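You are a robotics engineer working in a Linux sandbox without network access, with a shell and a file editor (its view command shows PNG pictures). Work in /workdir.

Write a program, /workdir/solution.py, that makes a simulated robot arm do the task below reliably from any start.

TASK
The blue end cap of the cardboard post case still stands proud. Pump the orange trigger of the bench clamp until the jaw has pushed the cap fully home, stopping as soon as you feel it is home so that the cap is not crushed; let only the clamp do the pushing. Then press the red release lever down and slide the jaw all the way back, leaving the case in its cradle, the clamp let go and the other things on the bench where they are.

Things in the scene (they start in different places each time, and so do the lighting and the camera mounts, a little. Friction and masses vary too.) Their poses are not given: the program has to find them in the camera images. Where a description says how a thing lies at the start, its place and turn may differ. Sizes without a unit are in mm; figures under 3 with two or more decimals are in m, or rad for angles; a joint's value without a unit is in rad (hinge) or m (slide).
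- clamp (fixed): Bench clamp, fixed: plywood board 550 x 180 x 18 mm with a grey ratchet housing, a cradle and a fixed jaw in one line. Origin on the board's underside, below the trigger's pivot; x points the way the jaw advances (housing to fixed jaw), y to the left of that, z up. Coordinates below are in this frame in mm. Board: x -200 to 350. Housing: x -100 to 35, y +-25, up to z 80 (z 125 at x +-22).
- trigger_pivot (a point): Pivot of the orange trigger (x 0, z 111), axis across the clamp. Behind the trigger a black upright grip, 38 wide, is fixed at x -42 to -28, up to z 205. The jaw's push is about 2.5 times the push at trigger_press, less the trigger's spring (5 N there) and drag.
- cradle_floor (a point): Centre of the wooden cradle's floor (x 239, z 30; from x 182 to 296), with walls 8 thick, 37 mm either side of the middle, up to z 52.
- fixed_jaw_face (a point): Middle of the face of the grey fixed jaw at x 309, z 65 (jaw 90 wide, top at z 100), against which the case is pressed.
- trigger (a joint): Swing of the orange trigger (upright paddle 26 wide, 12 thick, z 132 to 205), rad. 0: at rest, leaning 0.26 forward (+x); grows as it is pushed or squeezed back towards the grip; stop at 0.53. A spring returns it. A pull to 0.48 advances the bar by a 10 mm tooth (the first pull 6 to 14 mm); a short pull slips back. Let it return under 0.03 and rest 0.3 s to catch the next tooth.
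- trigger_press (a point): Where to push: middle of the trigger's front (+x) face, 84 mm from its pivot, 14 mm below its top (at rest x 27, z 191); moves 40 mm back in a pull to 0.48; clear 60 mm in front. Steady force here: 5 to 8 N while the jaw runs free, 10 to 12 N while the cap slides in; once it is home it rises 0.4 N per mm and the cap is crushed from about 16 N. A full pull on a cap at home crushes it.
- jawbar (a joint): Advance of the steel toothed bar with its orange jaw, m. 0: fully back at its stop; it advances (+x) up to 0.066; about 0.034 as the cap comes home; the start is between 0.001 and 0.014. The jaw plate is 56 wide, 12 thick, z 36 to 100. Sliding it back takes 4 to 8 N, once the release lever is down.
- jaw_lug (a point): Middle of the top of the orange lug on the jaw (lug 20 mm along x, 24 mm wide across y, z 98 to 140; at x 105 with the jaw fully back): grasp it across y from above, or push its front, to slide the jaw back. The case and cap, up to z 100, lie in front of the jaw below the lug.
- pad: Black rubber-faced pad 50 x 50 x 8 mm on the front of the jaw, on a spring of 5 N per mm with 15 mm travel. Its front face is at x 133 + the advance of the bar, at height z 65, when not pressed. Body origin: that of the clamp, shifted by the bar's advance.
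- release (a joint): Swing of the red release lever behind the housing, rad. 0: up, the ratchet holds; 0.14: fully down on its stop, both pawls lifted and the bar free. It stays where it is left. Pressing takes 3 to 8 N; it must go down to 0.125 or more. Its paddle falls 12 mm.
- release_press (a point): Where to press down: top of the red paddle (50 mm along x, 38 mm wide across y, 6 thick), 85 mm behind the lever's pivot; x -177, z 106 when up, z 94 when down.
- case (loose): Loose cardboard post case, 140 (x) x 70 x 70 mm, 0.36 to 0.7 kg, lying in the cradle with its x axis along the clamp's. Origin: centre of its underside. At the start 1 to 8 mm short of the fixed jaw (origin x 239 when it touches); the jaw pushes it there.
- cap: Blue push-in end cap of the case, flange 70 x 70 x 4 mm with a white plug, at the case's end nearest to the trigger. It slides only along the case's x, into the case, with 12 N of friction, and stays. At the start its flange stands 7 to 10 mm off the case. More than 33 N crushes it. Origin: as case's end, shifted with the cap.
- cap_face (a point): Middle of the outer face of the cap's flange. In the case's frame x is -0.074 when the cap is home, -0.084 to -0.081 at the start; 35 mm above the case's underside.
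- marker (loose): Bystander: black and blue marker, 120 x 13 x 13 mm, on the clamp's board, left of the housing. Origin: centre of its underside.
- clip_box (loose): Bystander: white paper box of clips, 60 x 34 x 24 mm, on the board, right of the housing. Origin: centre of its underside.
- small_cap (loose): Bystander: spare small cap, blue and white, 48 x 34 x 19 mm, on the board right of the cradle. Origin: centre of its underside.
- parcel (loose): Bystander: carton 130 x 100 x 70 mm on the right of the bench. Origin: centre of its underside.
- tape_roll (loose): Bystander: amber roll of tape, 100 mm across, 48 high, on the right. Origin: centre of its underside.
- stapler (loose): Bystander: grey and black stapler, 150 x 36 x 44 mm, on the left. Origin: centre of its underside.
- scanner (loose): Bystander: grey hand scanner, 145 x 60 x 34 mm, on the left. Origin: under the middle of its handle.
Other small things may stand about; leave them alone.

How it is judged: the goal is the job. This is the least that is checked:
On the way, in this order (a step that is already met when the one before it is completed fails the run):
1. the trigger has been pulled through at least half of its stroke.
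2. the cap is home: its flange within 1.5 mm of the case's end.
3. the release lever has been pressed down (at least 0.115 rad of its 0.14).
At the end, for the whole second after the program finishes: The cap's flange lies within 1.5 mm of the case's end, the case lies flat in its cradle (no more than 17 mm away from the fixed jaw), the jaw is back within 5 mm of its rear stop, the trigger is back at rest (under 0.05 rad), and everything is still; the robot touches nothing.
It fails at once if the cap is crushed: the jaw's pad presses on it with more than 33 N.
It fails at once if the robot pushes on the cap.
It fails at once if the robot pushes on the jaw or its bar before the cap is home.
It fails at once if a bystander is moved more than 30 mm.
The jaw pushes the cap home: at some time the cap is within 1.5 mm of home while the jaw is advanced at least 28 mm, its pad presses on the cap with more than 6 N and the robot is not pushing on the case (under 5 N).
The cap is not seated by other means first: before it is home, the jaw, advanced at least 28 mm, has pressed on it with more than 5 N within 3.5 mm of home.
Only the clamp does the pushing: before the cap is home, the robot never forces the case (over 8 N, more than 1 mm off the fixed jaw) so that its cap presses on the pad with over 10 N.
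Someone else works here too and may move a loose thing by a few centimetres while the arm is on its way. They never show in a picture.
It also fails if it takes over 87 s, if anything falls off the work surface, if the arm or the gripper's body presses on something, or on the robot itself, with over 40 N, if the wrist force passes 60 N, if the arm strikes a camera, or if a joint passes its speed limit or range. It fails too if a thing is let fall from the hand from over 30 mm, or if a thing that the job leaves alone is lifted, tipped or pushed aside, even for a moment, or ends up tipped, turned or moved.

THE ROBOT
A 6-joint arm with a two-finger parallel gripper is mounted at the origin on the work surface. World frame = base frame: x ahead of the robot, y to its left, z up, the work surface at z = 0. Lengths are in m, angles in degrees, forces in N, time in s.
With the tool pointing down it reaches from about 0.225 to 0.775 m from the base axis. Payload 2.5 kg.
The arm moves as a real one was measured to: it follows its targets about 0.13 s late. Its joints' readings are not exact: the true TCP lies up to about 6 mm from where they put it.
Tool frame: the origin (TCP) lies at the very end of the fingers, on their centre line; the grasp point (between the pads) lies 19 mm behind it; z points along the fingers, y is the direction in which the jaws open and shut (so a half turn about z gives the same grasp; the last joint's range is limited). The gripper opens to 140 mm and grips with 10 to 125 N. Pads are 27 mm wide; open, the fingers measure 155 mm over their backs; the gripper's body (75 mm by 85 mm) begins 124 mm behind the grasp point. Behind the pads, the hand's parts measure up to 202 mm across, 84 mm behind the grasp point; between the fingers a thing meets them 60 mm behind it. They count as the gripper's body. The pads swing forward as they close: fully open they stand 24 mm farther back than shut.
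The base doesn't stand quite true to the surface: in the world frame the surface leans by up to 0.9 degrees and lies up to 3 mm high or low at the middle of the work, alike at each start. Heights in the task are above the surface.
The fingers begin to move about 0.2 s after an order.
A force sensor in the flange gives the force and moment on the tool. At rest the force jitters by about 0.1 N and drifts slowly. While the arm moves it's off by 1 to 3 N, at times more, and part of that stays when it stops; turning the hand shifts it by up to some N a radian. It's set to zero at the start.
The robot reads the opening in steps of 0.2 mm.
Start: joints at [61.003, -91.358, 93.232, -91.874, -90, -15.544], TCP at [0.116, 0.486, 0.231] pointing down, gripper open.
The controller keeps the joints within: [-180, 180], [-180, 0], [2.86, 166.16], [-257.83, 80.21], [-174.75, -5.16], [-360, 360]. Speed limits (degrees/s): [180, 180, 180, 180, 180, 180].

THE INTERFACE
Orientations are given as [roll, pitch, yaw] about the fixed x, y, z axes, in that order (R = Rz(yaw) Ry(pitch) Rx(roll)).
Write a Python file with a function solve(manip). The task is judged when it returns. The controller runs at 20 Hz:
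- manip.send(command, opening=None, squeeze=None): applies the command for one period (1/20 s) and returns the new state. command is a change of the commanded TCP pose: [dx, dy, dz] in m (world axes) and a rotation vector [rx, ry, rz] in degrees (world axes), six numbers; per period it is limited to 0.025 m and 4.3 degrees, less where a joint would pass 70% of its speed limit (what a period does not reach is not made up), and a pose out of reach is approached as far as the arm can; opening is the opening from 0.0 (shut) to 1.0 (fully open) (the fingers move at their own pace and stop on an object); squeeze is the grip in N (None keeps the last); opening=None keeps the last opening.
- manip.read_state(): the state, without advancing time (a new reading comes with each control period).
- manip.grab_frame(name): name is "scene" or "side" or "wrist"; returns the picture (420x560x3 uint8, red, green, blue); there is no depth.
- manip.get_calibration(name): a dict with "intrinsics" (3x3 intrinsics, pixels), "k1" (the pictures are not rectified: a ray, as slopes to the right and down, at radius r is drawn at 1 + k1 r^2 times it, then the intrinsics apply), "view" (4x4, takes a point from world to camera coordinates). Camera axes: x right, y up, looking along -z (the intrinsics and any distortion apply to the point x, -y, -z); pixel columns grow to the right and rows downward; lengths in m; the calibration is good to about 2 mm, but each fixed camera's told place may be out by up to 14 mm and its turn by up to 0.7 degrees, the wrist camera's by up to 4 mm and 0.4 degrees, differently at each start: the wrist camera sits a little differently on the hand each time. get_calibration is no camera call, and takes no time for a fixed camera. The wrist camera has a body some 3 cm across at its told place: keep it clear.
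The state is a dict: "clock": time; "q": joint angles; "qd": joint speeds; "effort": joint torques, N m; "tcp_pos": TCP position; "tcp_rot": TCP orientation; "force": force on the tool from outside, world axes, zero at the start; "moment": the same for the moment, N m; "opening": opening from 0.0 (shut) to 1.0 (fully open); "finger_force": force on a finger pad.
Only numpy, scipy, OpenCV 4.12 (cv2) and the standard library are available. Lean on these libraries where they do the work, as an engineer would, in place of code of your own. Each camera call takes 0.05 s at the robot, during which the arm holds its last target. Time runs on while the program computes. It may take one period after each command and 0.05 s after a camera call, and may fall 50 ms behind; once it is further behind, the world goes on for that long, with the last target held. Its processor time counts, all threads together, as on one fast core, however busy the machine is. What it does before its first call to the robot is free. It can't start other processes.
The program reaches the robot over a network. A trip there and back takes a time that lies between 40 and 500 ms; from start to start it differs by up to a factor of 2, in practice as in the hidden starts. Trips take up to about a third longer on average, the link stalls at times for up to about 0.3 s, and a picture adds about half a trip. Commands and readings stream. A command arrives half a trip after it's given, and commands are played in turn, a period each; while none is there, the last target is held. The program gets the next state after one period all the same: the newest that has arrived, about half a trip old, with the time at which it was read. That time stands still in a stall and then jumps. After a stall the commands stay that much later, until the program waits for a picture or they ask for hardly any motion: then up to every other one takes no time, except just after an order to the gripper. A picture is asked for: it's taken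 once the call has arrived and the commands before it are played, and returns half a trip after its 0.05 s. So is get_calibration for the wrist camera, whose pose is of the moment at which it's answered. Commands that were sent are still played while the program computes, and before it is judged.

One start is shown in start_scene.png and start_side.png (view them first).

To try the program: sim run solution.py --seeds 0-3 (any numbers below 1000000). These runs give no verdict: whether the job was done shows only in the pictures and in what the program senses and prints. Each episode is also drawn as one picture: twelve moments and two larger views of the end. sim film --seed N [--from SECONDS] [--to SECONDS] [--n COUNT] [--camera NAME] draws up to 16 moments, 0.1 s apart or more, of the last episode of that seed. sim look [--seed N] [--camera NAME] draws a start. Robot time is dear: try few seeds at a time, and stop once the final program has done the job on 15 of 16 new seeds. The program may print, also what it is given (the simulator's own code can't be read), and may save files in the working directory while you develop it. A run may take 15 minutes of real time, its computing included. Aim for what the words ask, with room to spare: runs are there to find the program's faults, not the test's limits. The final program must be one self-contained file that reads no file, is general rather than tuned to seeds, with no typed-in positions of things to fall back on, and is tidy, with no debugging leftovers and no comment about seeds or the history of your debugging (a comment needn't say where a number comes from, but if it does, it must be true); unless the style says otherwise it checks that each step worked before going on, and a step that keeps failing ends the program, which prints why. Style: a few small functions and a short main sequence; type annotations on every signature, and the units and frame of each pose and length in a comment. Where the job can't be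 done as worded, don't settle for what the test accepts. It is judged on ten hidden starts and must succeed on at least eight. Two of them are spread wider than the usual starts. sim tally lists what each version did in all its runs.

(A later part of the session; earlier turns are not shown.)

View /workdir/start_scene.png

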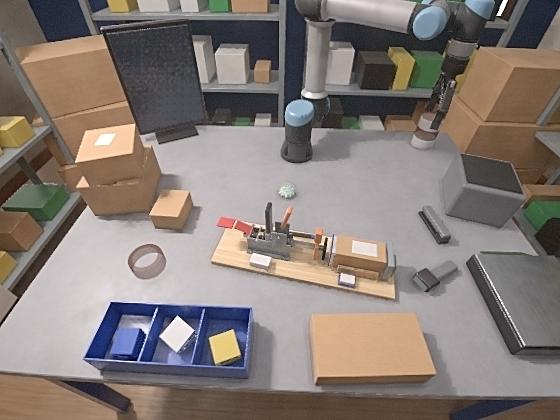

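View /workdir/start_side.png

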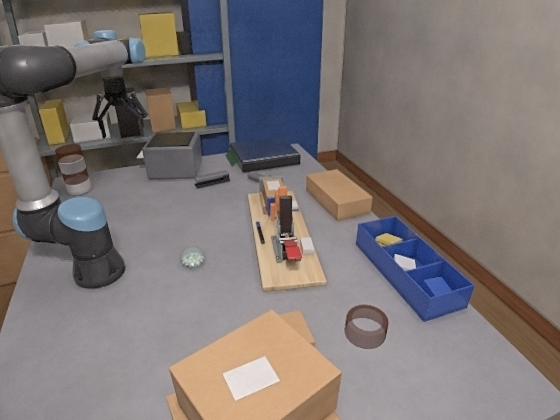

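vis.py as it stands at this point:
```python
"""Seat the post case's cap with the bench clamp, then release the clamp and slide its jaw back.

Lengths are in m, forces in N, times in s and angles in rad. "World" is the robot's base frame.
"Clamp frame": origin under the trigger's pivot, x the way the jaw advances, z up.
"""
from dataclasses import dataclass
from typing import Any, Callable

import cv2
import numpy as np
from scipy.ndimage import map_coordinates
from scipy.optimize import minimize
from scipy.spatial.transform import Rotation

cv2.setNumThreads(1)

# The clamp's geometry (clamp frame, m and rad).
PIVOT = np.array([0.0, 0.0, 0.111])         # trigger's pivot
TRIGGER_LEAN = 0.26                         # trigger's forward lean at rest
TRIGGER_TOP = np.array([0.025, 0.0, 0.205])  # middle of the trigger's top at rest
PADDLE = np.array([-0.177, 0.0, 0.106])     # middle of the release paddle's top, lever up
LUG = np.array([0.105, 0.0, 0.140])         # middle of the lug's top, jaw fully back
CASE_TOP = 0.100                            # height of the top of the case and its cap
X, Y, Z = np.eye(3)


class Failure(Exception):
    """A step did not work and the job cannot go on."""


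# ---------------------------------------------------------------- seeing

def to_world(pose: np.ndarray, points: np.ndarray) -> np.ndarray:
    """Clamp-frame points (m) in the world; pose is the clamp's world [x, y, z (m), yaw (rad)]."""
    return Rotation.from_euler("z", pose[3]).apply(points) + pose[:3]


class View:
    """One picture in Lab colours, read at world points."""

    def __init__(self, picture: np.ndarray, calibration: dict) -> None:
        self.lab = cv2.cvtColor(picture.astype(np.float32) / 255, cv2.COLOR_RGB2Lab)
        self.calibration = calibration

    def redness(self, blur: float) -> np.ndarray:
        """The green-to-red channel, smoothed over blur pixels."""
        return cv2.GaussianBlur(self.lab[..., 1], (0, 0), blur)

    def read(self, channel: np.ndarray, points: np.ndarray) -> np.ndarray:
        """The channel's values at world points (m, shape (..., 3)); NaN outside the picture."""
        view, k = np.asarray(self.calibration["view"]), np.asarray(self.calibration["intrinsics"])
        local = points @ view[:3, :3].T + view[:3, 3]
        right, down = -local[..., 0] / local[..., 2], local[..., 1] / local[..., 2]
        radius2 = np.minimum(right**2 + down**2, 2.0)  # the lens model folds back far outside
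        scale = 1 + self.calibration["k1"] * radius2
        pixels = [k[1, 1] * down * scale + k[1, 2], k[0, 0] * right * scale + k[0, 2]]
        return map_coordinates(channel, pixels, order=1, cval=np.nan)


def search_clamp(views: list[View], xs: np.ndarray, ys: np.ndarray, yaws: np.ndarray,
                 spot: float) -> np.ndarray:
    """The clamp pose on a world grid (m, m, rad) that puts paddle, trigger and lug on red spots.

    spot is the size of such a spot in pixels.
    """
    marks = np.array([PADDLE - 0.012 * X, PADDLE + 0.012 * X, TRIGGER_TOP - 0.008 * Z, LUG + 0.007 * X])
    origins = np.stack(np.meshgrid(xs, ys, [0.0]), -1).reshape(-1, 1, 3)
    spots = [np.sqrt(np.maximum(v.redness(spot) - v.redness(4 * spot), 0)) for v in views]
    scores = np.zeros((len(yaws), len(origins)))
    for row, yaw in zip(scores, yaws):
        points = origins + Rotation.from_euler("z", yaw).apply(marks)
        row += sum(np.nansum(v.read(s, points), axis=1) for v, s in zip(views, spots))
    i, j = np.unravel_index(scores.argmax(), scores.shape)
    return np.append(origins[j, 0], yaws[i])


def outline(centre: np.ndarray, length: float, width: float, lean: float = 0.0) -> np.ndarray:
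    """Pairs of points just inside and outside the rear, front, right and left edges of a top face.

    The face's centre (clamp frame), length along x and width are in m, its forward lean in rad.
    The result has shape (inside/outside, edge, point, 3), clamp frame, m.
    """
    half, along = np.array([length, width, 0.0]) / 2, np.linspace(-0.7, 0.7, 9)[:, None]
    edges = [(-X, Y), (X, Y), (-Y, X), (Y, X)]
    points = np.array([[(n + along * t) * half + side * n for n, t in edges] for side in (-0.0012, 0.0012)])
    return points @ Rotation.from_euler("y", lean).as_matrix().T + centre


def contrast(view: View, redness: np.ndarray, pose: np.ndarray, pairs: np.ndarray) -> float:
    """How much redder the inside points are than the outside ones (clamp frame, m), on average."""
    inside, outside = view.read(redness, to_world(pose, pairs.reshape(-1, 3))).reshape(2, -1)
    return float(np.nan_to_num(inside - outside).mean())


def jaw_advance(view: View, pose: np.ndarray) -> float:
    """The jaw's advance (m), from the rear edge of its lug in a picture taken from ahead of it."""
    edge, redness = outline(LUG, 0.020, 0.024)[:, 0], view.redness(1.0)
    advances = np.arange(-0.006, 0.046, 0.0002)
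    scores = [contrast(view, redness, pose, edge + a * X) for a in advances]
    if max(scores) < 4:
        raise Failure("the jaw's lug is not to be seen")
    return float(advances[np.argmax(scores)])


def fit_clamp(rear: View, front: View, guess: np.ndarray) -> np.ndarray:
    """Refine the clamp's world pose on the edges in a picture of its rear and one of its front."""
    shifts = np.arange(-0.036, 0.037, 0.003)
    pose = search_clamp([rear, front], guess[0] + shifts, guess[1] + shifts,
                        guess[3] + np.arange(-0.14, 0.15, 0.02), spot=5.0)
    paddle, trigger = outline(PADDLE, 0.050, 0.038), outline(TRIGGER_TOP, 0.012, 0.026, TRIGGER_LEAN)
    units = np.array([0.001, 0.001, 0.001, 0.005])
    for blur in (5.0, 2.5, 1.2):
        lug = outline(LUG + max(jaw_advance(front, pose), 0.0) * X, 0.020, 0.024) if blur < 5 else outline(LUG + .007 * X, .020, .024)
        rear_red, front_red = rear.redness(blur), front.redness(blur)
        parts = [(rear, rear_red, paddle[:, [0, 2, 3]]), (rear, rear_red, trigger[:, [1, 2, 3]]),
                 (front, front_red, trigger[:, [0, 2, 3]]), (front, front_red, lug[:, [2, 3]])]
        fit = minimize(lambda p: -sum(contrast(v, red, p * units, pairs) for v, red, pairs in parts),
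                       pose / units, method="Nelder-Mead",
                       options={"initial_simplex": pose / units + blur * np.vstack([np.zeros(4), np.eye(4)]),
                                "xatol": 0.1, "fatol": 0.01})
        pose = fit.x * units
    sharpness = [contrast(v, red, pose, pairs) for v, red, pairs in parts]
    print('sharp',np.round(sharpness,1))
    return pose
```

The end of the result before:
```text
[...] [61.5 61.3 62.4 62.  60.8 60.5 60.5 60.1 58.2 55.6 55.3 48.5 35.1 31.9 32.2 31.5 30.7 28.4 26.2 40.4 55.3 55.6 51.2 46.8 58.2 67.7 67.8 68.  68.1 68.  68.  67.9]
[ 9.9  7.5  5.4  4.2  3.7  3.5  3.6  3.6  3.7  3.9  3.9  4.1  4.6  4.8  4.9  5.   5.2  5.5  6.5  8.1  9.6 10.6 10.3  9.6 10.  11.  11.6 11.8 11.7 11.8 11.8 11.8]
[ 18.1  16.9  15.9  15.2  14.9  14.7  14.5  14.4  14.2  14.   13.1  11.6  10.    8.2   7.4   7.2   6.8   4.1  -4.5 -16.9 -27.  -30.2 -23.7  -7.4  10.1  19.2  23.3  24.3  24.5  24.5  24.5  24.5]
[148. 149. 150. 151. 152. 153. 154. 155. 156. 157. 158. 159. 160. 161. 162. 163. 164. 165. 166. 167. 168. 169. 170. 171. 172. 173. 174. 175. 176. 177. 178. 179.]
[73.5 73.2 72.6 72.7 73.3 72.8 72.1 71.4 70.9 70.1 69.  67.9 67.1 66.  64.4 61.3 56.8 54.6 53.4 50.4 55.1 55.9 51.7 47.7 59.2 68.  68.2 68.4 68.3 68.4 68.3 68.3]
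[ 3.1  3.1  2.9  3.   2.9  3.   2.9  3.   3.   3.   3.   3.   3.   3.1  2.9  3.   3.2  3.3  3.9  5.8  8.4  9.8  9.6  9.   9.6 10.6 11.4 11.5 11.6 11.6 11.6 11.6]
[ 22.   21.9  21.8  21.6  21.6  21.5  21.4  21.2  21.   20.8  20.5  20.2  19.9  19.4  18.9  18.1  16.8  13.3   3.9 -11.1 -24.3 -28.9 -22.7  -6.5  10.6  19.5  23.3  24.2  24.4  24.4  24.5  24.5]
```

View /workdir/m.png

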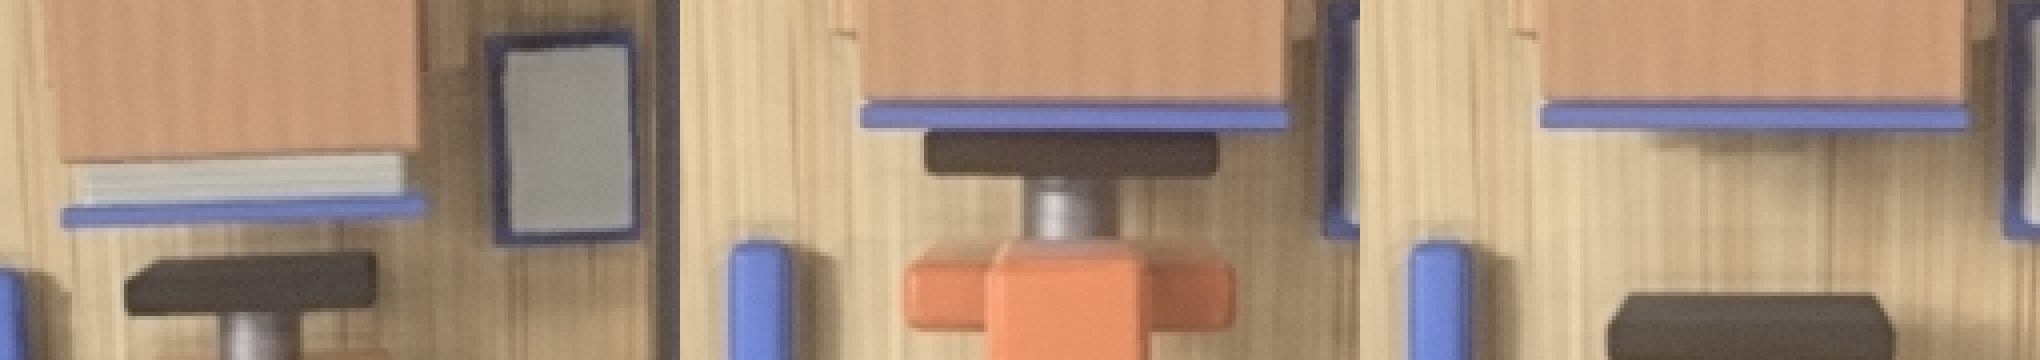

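```bash
cd /workdir; cat > solution.py <<'E'
"""Seat the post case's cap with the bench clamp, then release the clamp and slide its jaw back.

The clamp is found with the cameras. The shut fingertips then do all the pushing, each push
ending on a rise in force, and the wrist camera checks the result.

Lengths are in m, forces in N, times in s and angles in rad. "World" is the robot's base frame.
"Clamp frame": origin under the trigger's pivot, x the way the jaw advances, z up.
A clamp "pose" is [x, y, z, yaw] of that frame in the world.
"""
from collections import deque
from typing import Any, Callable

import cv2
import numpy as np
from scipy.ndimage import map_coordinates
from scipy.optimize import minimize
from scipy.spatial.transform import Rotation

X, Y, Z = np.eye(3)
PERIOD = 0.05                                # s, one control step

# The clamp (clamp frame; m and rad).
PIVOT = np.array([0.0, 0.0, 0.111])          # trigger's pivot
PRESS = np.array([0.006, 0.0, 0.084])        # pressing point from the pivot, trigger upright
TRIGGER_LEAN = 0.26                          # trigger's forward lean at rest
TRIGGER_TOP = np.array([0.025, 0.0, 0.205])  # middle of the trigger's top at rest
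PADDLE = np.array([-0.177, 0.0, 0.106])      # middle of the release paddle's top, lever up
LUG = np.array([0.105, 0.0, 0.140])          # middle of the lug's top, jaw fully back
CASE_TOP = 0.100                             # height of the case and its cap
FULL_PULL = 0.041                            # pressing point's travel for one tooth, short of the stop
HOME_ADVANCE = 0.034                         # jaw's advance as the cap comes home

# The hand (TCP positions in the clamp frame; m and rad).
HALF_PAD = 0.0135                            # half the fingertips' width
TILT = 0.35                                  # leans more than the trigger, so only the tips touch it
CLEAR = 0.240                                # height that clears the whole clamp
REAR_VIEW = np.array([-0.05, 0.0, 0.28])     # wrist camera sees paddle and trigger
FRONT_VIEW = np.array([0.09, 0.0, CLEAR])    # wrist camera sees trigger and lug
CAP_VIEW = np.array([0.09, 0.0, 0.19])       # wrist camera looks straight down at the cap

# Forces (N), counted from the reading at the start of the push.
TOUCH_FORCE = 2.5                            # half of the trigger spring's force
HOME_FORCE = 9.0                             # beyond that spring: more than the sliding cap takes
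STOP_FORCE = 13.0                            # more than the lever or the freed jaw takes to move

Path = Callable[[float], np.ndarray]         # distance along a path (m) -> TCP in the world (m)


class Failure(Exception):
    """A step did not work and the job cannot go on."""


def to_world(pose: np.ndarray, points: np.ndarray) -> np.ndarray:
    """Clamp-frame points (m) in the world (m)."""
    return Rotation.from_euler("z", pose[3]).apply(points) + pose[:3]


# ---------------------------------------------------------------- seeing

class View:
    """One picture in Lab colours that can be read at world points."""

    def __init__(self, manip: Any, camera: str) -> None:
        self.lab = cv2.cvtColor(manip.grab_frame(camera).astype(np.float32) / 255, cv2.COLOR_RGB2Lab)
        self.calibration = manip.get_calibration(camera)

    def redness(self, blur: float) -> np.ndarray:
        """The green-to-red channel, smoothed over blur pixels."""
        return cv2.GaussianBlur(self.lab[..., 1], (0, 0), blur)

    def read(self, channel: np.ndarray, points: np.ndarray) -> np.ndarray:
        """The channel's values at world points (m, shape (..., 3)); 0 outside the picture."""
        view, k = np.asarray(self.calibration["view"]), np.asarray(self.calibration["intrinsics"])
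        local = points @ view[:3, :3].T + view[:3, 3]
        right, down = -local[..., 0] / local[..., 2], local[..., 1] / local[..., 2]
        radius2 = np.minimum(right**2 + down**2, 2.0)  # the lens model folds back far outside
        scale = 1 + self.calibration["k1"] * radius2
        pixels = [k[1, 1] * down * scale + k[1, 2], k[0, 0] * right * scale + k[0, 2]]
        return map_coordinates(channel, pixels, order=1)


def search_clamp(views: list[View], xs: np.ndarray, ys: np.ndarray, yaws: np.ndarray,
                 spot: float) -> np.ndarray:
    """The pose on a world grid (m, m, rad) that best puts paddle, trigger and lug on red spots.

    spot is the size of such a spot in pixels.
    """
    marks = np.array([PADDLE - 0.012 * X, PADDLE + 0.012 * X, TRIGGER_TOP - 0.008 * Z, LUG + 0.007 * X])
    origins = np.stack(np.meshgrid(xs, ys, [0.0]), -1).reshape(-1, 1, 3)
    spots = [np.sqrt(np.maximum(v.redness(spot) - v.redness(4 * spot), 0)) for v in views]
    scores = np.zeros((len(yaws), len(origins)))
    for row, yaw in zip(scores, yaws):
        points = origins + Rotation.from_euler("z", yaw).apply(marks)
        row += sum(v.read(s, points).sum(axis=1) for v, s in zip(views, spots))
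    i, j = np.unravel_index(scores.argmax(), scores.shape)
    return np.append(origins[j, 0], yaws[i])


def edges(centre: np.ndarray, length: float, width: float, normals: list[np.ndarray],
          lean: float = 0.0) -> np.ndarray:
    """Points just inside and just outside those edges of a top face that have the given normals.

    centre, length (x), width (y) and the result, shape (2, n, 3), are in m in the clamp frame;
    lean is the face's forward lean in rad.
    """
    half, along = np.array([length, width, 0.0]) / 2, np.linspace(-0.7, 0.7, 9)[:, None]
    points = np.array([np.vstack([(n + along * np.cross(Z, n)) * half + offset * n for n in normals])
                       for offset in (-0.0012, 0.0012)])
    return points @ Rotation.from_euler("y", lean).as_matrix().T + centre


def contrast(view: View, redness: np.ndarray, pose: np.ndarray, pairs: np.ndarray) -> float:
    """How much redder the picture is inside some edges (clamp frame, m) than outside them."""
    inside, outside = view.read(redness, to_world(pose, pairs.reshape(-1, 3))).reshape(2, -1)
    return float(np.mean(inside - outside))


def jaw_advance(view: View, pose: np.ndarray) -> float:
    """The jaw's advance (m), from its lug's rear edge in a picture taken from ahead of the lug."""
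    edge, redness = edges(LUG, 0.020, 0.024, [-X]), view.redness(1.0)
    advances = np.arange(-0.012, 0.046, 0.0002)
    scores = [contrast(view, redness, pose, edge + advance * X) for advance in advances]
    if max(scores) < 3:
        raise Failure("the jaw's lug is not to be seen")
    return float(advances[np.argmax(scores)])


def fit_clamp(rear: View, front: View, guess: np.ndarray) -> tuple[np.ndarray, bool]:
    """The pose near a guess that fits the edges in two wrist pictures, and whether all fit well."""
    shifts = np.arange(-0.045, 0.046, 0.003)
    pose = search_clamp([rear, front], guess[0] + shifts, guess[1] + shifts,
                        guess[3] + np.arange(-0.2, 0.21, 0.02), spot=5.0)
    units = np.array([0.001, 0.001, 0.001, 0.005])  # steps of like effect in the pictures (m, rad)
    for blur in (5.0, 2.5, 1.2):
        rear_red, front_red = rear.redness(blur), front.redness(blur)
        parts = [(rear, rear_red, edges(PADDLE, 0.050, 0.038, [-X, Y, -Y])),
                 (rear, rear_red, edges(TRIGGER_TOP, 0.012, 0.026, [X, Y, -Y], TRIGGER_LEAN)),
                 (front, front_red, edges(TRIGGER_TOP, 0.012, 0.026, [-X, Y, -Y], TRIGGER_LEAN)),
                 (front, front_red, edges(LUG + 0.003 * X, 0.020, 0.024, [Y, -Y]))]
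        simplex = pose / units + blur * np.vstack([np.zeros(4), np.eye(4)])
        fit = minimize(lambda p: -sum(contrast(v, red, p * units, pairs) for v, red, pairs in parts),
                       simplex[0], method="Nelder-Mead",
                       options={"initial_simplex": simplex, "xatol": 0.1, "fatol": 0.01})
        pose = fit.x * units
    weakest = min(contrast(v, red, pose, pairs) for v, red, pairs in parts[:3])
    return pose, bool(weakest > 4 and abs(pose[2]) < 0.015)


def cap_gap(view: View, pose: np.ndarray) -> float:
    """The gap (m) between the blue flange and the brown case in a picture from straight above."""
    xs = np.arange(0.140, 0.190, 0.0001)  # clamp frame, m
    grid = np.stack(np.meshgrid(xs, np.linspace(-0.022, 0.022, 15), [CASE_TOP]), -1).reshape(-1, 3)
    yellowness = view.read(view.lab[..., 2], to_world(pose, grid)).reshape(-1, len(xs)).mean(axis=0)
    blue, brown = yellowness.min(), np.median(yellowness[xs > 0.180])
    if blue > -5 or brown < 5:
        raise Failure("the cap and its case are not to be seen")
    flange = xs[yellowness < 0.6 * blue].mean()
    case = xs[(xs > flange) & (yellowness > 0.75 * brown)][0]
    return float(case - flange - 0.004)  # half the flange's thickness, and the colours' blur


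# ---------------------------------------------------------------- moving

class Arm:
    """Streams TCP targets (world, m) and keeps the latest readings."""

    def __init__(self, manip: Any) -> None:
        self.manip = manip
        state = manip.read_state()
        self.target = self.position = np.array(state["tcp_pos"])  # commanded and measured
        self.rotation = Rotation.from_euler("xyz", state["tcp_rot"], degrees=True)
        self.forces = deque([state["force"]], maxlen=3)

    @property
    def force(self) -> np.ndarray:
        """The smoothed force on the tool (world, N)."""
        return np.mean(self.forces, axis=0)

    def step(self, target: np.ndarray, rotation: Rotation | None = None) -> None:
        """Command a TCP position (world, m), and an orientation if given, for one period."""
        rotation = self.rotation if rotation is None else rotation
        turn = (rotation * self.rotation.inv()).as_rotvec(degrees=True)
        state = self.manip.send([*(target - self.target), *turn])
        self.target, self.rotation, self.position = target, rotation, np.array(state["tcp_pos"])
        self.forces.append(state["force"])

    def wait(self, seconds: float) -> None:
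        for _ in range(round(seconds / PERIOD)):
            self.step(self.target)

    def move(self, target: np.ndarray, rotation: Rotation | None = None) -> None:
        """Move smoothly in a straight line to a TCP position (world, m) and orientation."""
        start, first = self.target, self.rotation
        turn = np.zeros(3) if rotation is None else (rotation * first.inv()).as_rotvec()
        seconds = max(np.linalg.norm(target - start) / 0.25, np.linalg.norm(turn) / 0.6, 0.4)
        for u in np.linspace(0, 1, round(seconds / PERIOD) + 1)[1:]:
            share = u * u * (3 - 2 * u)
            self.step(start + share * (target - start), Rotation.from_rotvec(share * turn) * first)

    def settle(self) -> None:
        """Wait until the arm has arrived at its target and come to rest."""
        for _ in range(40):
            self.step(self.target)
            if np.linalg.norm(self.target - self.position) < 0.002:
                self.wait(0.25)
                return
        raise Failure("the arm does not reach its target")

    def push(self, path: Path, start: float, end: float, speed: Callable[[float], float],
             limit: float) -> tuple[float, bool]:
        """Follow a path from start to end (m) at speed(distance) (m/s), until it resists by limit (N).

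        Returns the distance the TCP had reached and whether the resistance ended the push.
        """
        self.settle()
        zero, distance, patience = self.force, start, 0
        while patience < 8:
            heading = (path(distance + 1e-4) - path(distance)) / 1e-4
            lag = float((self.target - self.position) @ heading)
            if (zero - self.force) @ heading > limit:
                return distance - lag, True
            # Never run far ahead of the readings: that bounds the overshoot when the link stalls.
            if distance < end and lag < 0.002 + 0.4 * speed(distance):
                distance, patience = min(distance + speed(distance) * PERIOD, end), 0
            else:
                patience += 1 if distance >= end else 0.2
            self.step(path(distance))
        return distance - lag, False


def hand_down(pose: np.ndarray, tilt: float = 0.0) -> Rotation:
    """The hand pointing down, camera towards the case, its top leaning that way by tilt (rad)."""
    return Rotation.from_euler("xyz", [np.pi, tilt, pose[3]])


def look_from(arm: Arm, pose: np.ndarray, place: np.ndarray) -> View:
    """A wrist picture with the upright hand's TCP at place (clamp frame, m)."""
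    arm.move(to_world(pose, place), hand_down(pose))
    arm.settle()
    return View(arm.manip, "wrist")


def hop(arm: Arm, pose: np.ndarray, place: np.ndarray) -> None:
    """Go up, over the clamp and down to a TCP place (clamp frame, m)."""
    target = to_world(pose, place)
    for point in (arm.target, target):
        arm.move(np.append(point[:2], pose[2] + CLEAR))
    arm.move(target)


def trigger_arc(pose: np.ndarray) -> Path:
    """The TCP's path as the fingertips' leading edge pulls the trigger; 0 is the trigger at rest."""
    edge_to_tcp = Rotation.from_euler("y", TILT).apply(HALF_PAD * X)
    return lambda travel: to_world(pose, PIVOT + edge_to_tcp + Rotation.from_euler(
        "y", TRIGGER_LEAN - travel / np.linalg.norm(PRESS)).apply(PRESS))


# ---------------------------------------------------------------- the job

def find_clamp(arm: Arm) -> np.ndarray:
    """The clamp's pose: roughly from a fixed camera, then exactly from two wrist pictures."""
    for camera in ("scene", "side"):
        pose = search_clamp([View(arm.manip, camera)], np.arange(0.25, 0.80, 0.007),
                            np.arange(-0.42, 0.42, 0.007), np.arange(-np.pi, np.pi, 0.04), spot=1.5)
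        arm.move(np.append(arm.target[:2], 0.30))
        for _ in range(2):
            rear, front = look_from(arm, pose, REAR_VIEW), look_from(arm, pose, FRONT_VIEW)
            pose, good = fit_clamp(rear, front, pose)
            if good:
                return pose
            pose[2] = 0.0
    raise Failure("the clamp was not found")


def touch_trigger(arm: Arm, pose: np.ndarray, arc: Path) -> float:
    """Shut the hand and feel for the resting trigger; returns where that is on the arc (m)."""
    arm.manip.send([0.0] * 6, opening=0.0)
    arm.move(arc(-0.012) + 0.06 * Z, hand_down(pose, TILT))
    arm.wait(1.0)
    if arm.manip.read_state()["opening"] > 0.3:
        raise Failure("the hand does not shut")
    arm.move(arc(-0.012))
    rest, touched = arm.push(arc, -0.012, 0.012, lambda _: 0.008, TOUCH_FORCE)
    if not touched:
        raise Failure("the trigger was not felt where it was seen")
    return rest - 0.0005  # the smoothed force is a little late


def pull_trigger(arm: Arm, arc: Path, rest: float, speed: float, limit: float) -> bool:
    """Pull once at speed (m/s) and let the trigger return; True if a force over limit (N) cut it short.

    rest (m) is the resting trigger's place on the arc. The push starts with the trigger just off
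    its rest, before it drives the jaw, so the force is counted from the spring's own.
    """
    arm.move(arc(rest + 0.002))
    reached, resisted = arm.push(arc, rest + 0.002, rest + FULL_PULL, lambda _: speed, limit)
    for travel in np.linspace(reached, rest - 0.005, 20):
        arm.step(arc(travel))
    arm.settle()
    print(f"pulled {1000 * (reached - rest):.1f} mm" + (", resistance felt" if resisted else ""))
    return resisted and reached - rest < FULL_PULL - 0.004  # later than that it may be the trigger's stop


def seat_cap(arm: Arm, pose: np.ndarray) -> float:
    """Pump until the cap is felt, and then seen, to be home; returns the jaw's advance (m)."""
    arc = trigger_arc(pose)
    rest = touch_trigger(arm, pose, arc)
    arm.move(arc(rest - 0.005))
    advance, limit, slips = jaw_advance(View(arm.manip, "wrist"), pose), HOME_FORCE, 0
    while slips < 3:
        to_go = HOME_ADVANCE - advance
        speed = 0.025 if to_go > 0.016 else 0.012 if to_go > 0.007 else 0.005
        if pull_trigger(arm, arc, rest, speed, limit):
            view = look_from(arm, pose, CAP_VIEW)
            gap = cap_gap(view, pose)
            print(f"cap's gap {1000 * gap:.1f} mm")
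            if gap < 0.0008:
                return jaw_advance(view, pose)
            limit, slips = limit + 0.8, slips + 1
            arm.move(arc(rest - 0.005), hand_down(pose, TILT))
            arm.settle()
        before, advance = advance, jaw_advance(View(arm.manip, "wrist"), pose)
        print(f"jaw from {1000 * before:.1f} to {1000 * advance:.1f} mm")
        slips += advance < before + 0.003
    raise Failure("pumping the trigger does not bring the cap home")


def press_release(arm: Arm, pose: np.ndarray) -> None:
    """Press the release lever down until its stop is felt."""
    spot = PADDLE - 0.005 * X
    hop(arm, pose, spot + 0.010 * Z)
    for limit in (STOP_FORCE, STOP_FORCE + 5):
        depth, stopped = arm.push(lambda d: to_world(pose, spot - d * Z), -0.010, 0.022,
                                  lambda d: 0.012 if d < 0.004 else 0.005, limit)
        arm.move(to_world(pose, spot + 0.010 * Z))
        print(f"lever pressed {1000 * depth:.1f} mm")
        if stopped and depth > 0.005:
            return
    raise Failure("the release lever does not go down to its stop")


def slide_jaw(arm: Arm, pose: np.ndarray, advance: float) -> None:
    """Push the lug's front until the jaw, now advanced by advance (m), is felt to stop."""
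    back = LUG + (0.010 + HALF_PAD) * X - 0.016 * Z  # TCP (clamp frame, m) with the jaw fully back
    start = -advance - 0.010
    hop(arm, pose, back - start * X)
    reached, _ = arm.push(lambda d: to_world(pose, back - d * X), start, 0.010,
                          lambda d: 0.020 if d < -0.004 else 0.005, STOP_FORCE)
    arm.move(to_world(pose, back - (reached - 0.006) * X))
    arm.move(np.append(arm.target[:2], pose[2] + CAP_VIEW[2]))


def open_clamp(arm: Arm, pose: np.ndarray, advance: float) -> None:
    """Release the ratchet and slide the jaw back from its advance (m), checking with the camera."""
    for _ in range(2):
        press_release(arm, pose)
        slide_jaw(arm, pose, advance)
        view = look_from(arm, pose, CAP_VIEW)
        advance, gap = jaw_advance(view, pose), cap_gap(view, pose)
        print(f"jaw at {1000 * advance:.1f} mm, cap's gap {1000 * gap:.1f} mm")
        if advance < 0.004:
            return
    raise Failure("the jaw does not slide back")


def solve(manip: Any) -> None:
    cv2.setNumThreads(1)
    arm = Arm(manip)
    try:
        pose = find_clamp(arm)
        advance = seat_cap(arm, pose)
        open_clamp(arm, pose, advance)
        print("done: the cap is home and the jaw is back")
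    except Failure as reason:
        print(f"giving up: {reason}")
E
cat > wrap.txt <<'E'

import pickle as _pk
_solve=solve; _push=Arm.push; _fit=fit_clamp; _D=dict(log=[],pics=[],tag='',n=0,pushes=[])
def _p(self,path,start,end,speed,limit):
    i=len(_D['log']); r=_push(self,path,start,end,speed,limit)
    _D['pushes'].append((i,len(_D['log']),np.array([path(d) for d in np.arange(-.06,.06,.0001)]),limit,r)); return r
def _f(a,b,g):
    r=_fit(a,b,g); _D['pose']=r[0]; print('guess',g.round(3),'fit',r[0].round(4),r[1]); return r
Arm.push=_p; fit_clamp=_f
class _M:
    def __init__(s,m): s.m=m
    def read_state(s): return s.m.read_state()
    def send(s,*a,**k):
        st=s.m.send(*a,**k); _D['log'].append(st); return st
    def grab_frame(s,n): s.im=s.m.grab_frame(n); return s.im
    def get_calibration(s,n):
        c=s.m.get_calibration(n); _D['pics'].append((s.im,c)); return c
def solve(m):
    try: _solve(_M(m))
    finally:
        n=int(_D['pics'][0][0].sum()); print(n); _pk.dump(_D,open(f'/workdir/d/run_{n}.pk','wb'))
E
cat > plot.py <<'E'
import pickle,sys,numpy as np,cv2
cols=[(0,0,255),(0,160,0),(255,0,0),(0,150,255),(200,0,200),(120,120,0),(0,0,0),(90,90,90)]*2
panels=[];crops=[]
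for fn in sys.argv[1:]:
    D=pickle.load(open(fn,'rb')); L=D['log']
    im=np.full((400,900,3),255,np.uint8); q=lambda x,y:(int((x+12)*15),int(370-y*17))
    for v in range(-10,50,5): cv2.line(im,q(v,-5),q(v,25),(220,)*3); cv2.putText(im,str(v),q(v,-1.5),0,.4,(0,0,0))
    for v in range(0,24,2): cv2.line(im,q(-12,v),q(55,v),(220,)*3); cv2.putText(im,str(v),q(-12,v),0,.4,(0,0,0))
    txt=[];z0=None
    for k,(i,j,path,lim,r) in enumerate(D['pushes']):
        P=np.array([l['tcp_pos'] for l in L[i:j+10]]);F=np.array([l['force'] for l in L[i:j+10]])
        ix=np.linalg.norm(P[:,None]-path[None,:-1],axis=2).argmin(1); h=(path[ix+1]-path[ix])/1e-4
        z=F[6:9].mean(0)
        if k==0: z0=z
        if lim<12 and k>0: z=np.mean([l['force'] for l in L[i-9:i-6]],0) if 0 else z
        f=((z-F)*h).sum(1); x=ix*.1-60
        if lim>12 and x.min()<-25: x=x+35
        cv2.polylines(im,[np.array([q(a,b) for a,b in zip(x,f)])],False,cols[k]); txt.append('%.1f'%f.max()+('(spring %.1f)'%((z0-z)@h[0]) if k and lim<12 else ''))
    cv2.putText(im,fn[6:-3],(60,20),0,.5,(0,0,0)); print(fn,txt); panels.append(im)
    crops.append(np.hstack([D['pics'][i][0][::,130:430,::-1] for i in (1,2,-2,-1)]))
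def grid(p):
    if len(p)%2: p.append(p[0]*0)
    return np.vstack([np.hstack(p[i:i+2]) for i in range(0,len(p),2)])
cv2.imwrite('m.png',grid(panels)); cv2.imwrite('m2.png',cv2.resize(grid(crops),None,fx=.8,fy=.8))
E
cat solution.py wrap.txt > dev.py; sim run dev.py --seeds 2-5; python3 plot.py $(ls -tr d/run*)
```

View /workdir/m.png

View /workdir/m2.png

```text
seed 2: ran (51.15 s, 0.52 s of it while the program computed)
  peaks (forces smoothed over 0.04 s; joint_speed as a share of its limit): {'wrist_N': 24.21, 'joint_speed': 0.33}
  printed:
    guess [ 0.586 -0.203  0.     1.338] fit [ 0.5601 -0.2215 -0.0018  1.4358] True
    pulled 39.7 mm
    jaw from 5.6 to 14.4 mm
    pulled 39.0 mm
    jaw from 14.4 to 24.2 mm
    pulled 39.1 mm
    jaw from 24.2 to 32.2 mm
    pulled 18.7 mm, resistance felt
    cap's gap 0.5 mm
    lever pressed 7.8 mm
    jaw at 1.2 mm, cap's gap 0.2 mm
    done: the cap is home and the jaw is back
    81705209
seed 3: ran (45.62 s, 0.4 s of it while the program computed)
  peaks (forces smoothed over 0.04 s; joint_speed as a share of its limit): {'wrist_N': 24.02, 'joint_speed': 0.36}
  printed:
    guess [ 0.551 -0.084  0.     1.618] fit [ 5.4660e-01 -8.9200e-02  1.5000e-03  1.6153e+00] True
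    pulled 40.1 mm
    jaw from 12.2 to 25.0 mm
    pulled 39.8 mm
    jaw from 25.0 to 32.8 mm
    pulled 19.8 mm, resistance felt
    cap's gap 0.2 mm
    lever pressed 10.1 mm
    jaw at 1.0 mm, cap's gap 0.1 mm
    done: the cap is home and the jaw is back
    87048026
seed 4: ran (46.63 s, 0.47 s of it while the program computed)
  peaks (forces smoothed over 0.04 s; joint_speed as a share of its limit): {'wrist_N': 25.05, 'joint_speed': 0.35}
  printed:
    guess [ 0.537 -0.182  0.     1.298] fit [ 0.5439 -0.1796 -0.0041  1.3182] True
    pulled 39.9 mm
    jaw from 15.2 to 24.2 mm
    pulled 25.7 mm, resistance felt
    cap's gap 4.5 mm
    jaw from 24.2 to 29.2 mm
    pulled 19.4 mm, resistance felt
    cap's gap 0.1 mm
    lever pressed 5.2 mm
    jaw at 1.2 mm, cap's gap -0.3 mm
    done: the cap is home and the jaw is back
    75887169
seed 5: ran (59.59 s, 0.56 s of it while the program computed)
  peaks (forces smoothed over 0.04 s; joint_speed as a share of its limit): {'wrist_N': 25.9, 'joint_speed': 0.3}
  printed:
    guess [ 0.607 -0.028  0.     1.418] fit [ 6.1050e-01 -2.1800e-02 -1.1000e-03  1.4075e+00] True
    pulled 40.0 mm
    jaw from 11.8 to 24.4 mm
    pulled 24.0 mm, resistance felt
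    cap's gap 5.7 mm
    jaw from 24.4 to 27.2 mm
    pulled 39.6 mm
    jaw from 27.2 to 32.4 mm
    pulled 19.7 mm, resistance felt
    cap's gap 0.3 mm
    lever pressed 6.5 mm
    jaw at 1.2 mm, cap's gap 0.1 mm
    done: the cap is home and the jaw is back
    78704553
seed 2 drawn, picture: /workdir/pics/film_6_2.png
seed 3 drawn, picture: /workdir/pics/film_6_3.png
seed 4 drawn, picture: /workdir/pics/film_6_4.png
seed 5 drawn, picture: /workdir/pics/film_6_5.png
4 run
d/run_75887169.pk ['5.6', '5.6(spring 5.4)', '8.7(spring 4.8)', '10.5(spring 5.3)', '24.4', '20.2']
d/run_87048026.pk ['4.5', '4.9(spring 4.4)', '8.8(spring 4.2)', '9.1(spring 4.3)', '23.5', '19.5']
d/run_81705209.pk ['4.6', '4.9(spring 4.4)', '5.6(spring 4.8)', '8.7(spring 4.6)', '10.3(spring 4.5)', '24.8', '19.9']
d/run_78704553.pk ['5.4', '6.0(spring 4.9)', '8.6(spring 5.0)', '8.7(spring 5.2)', '10.5(spring 5.4)', '24.6', '23.7']
```

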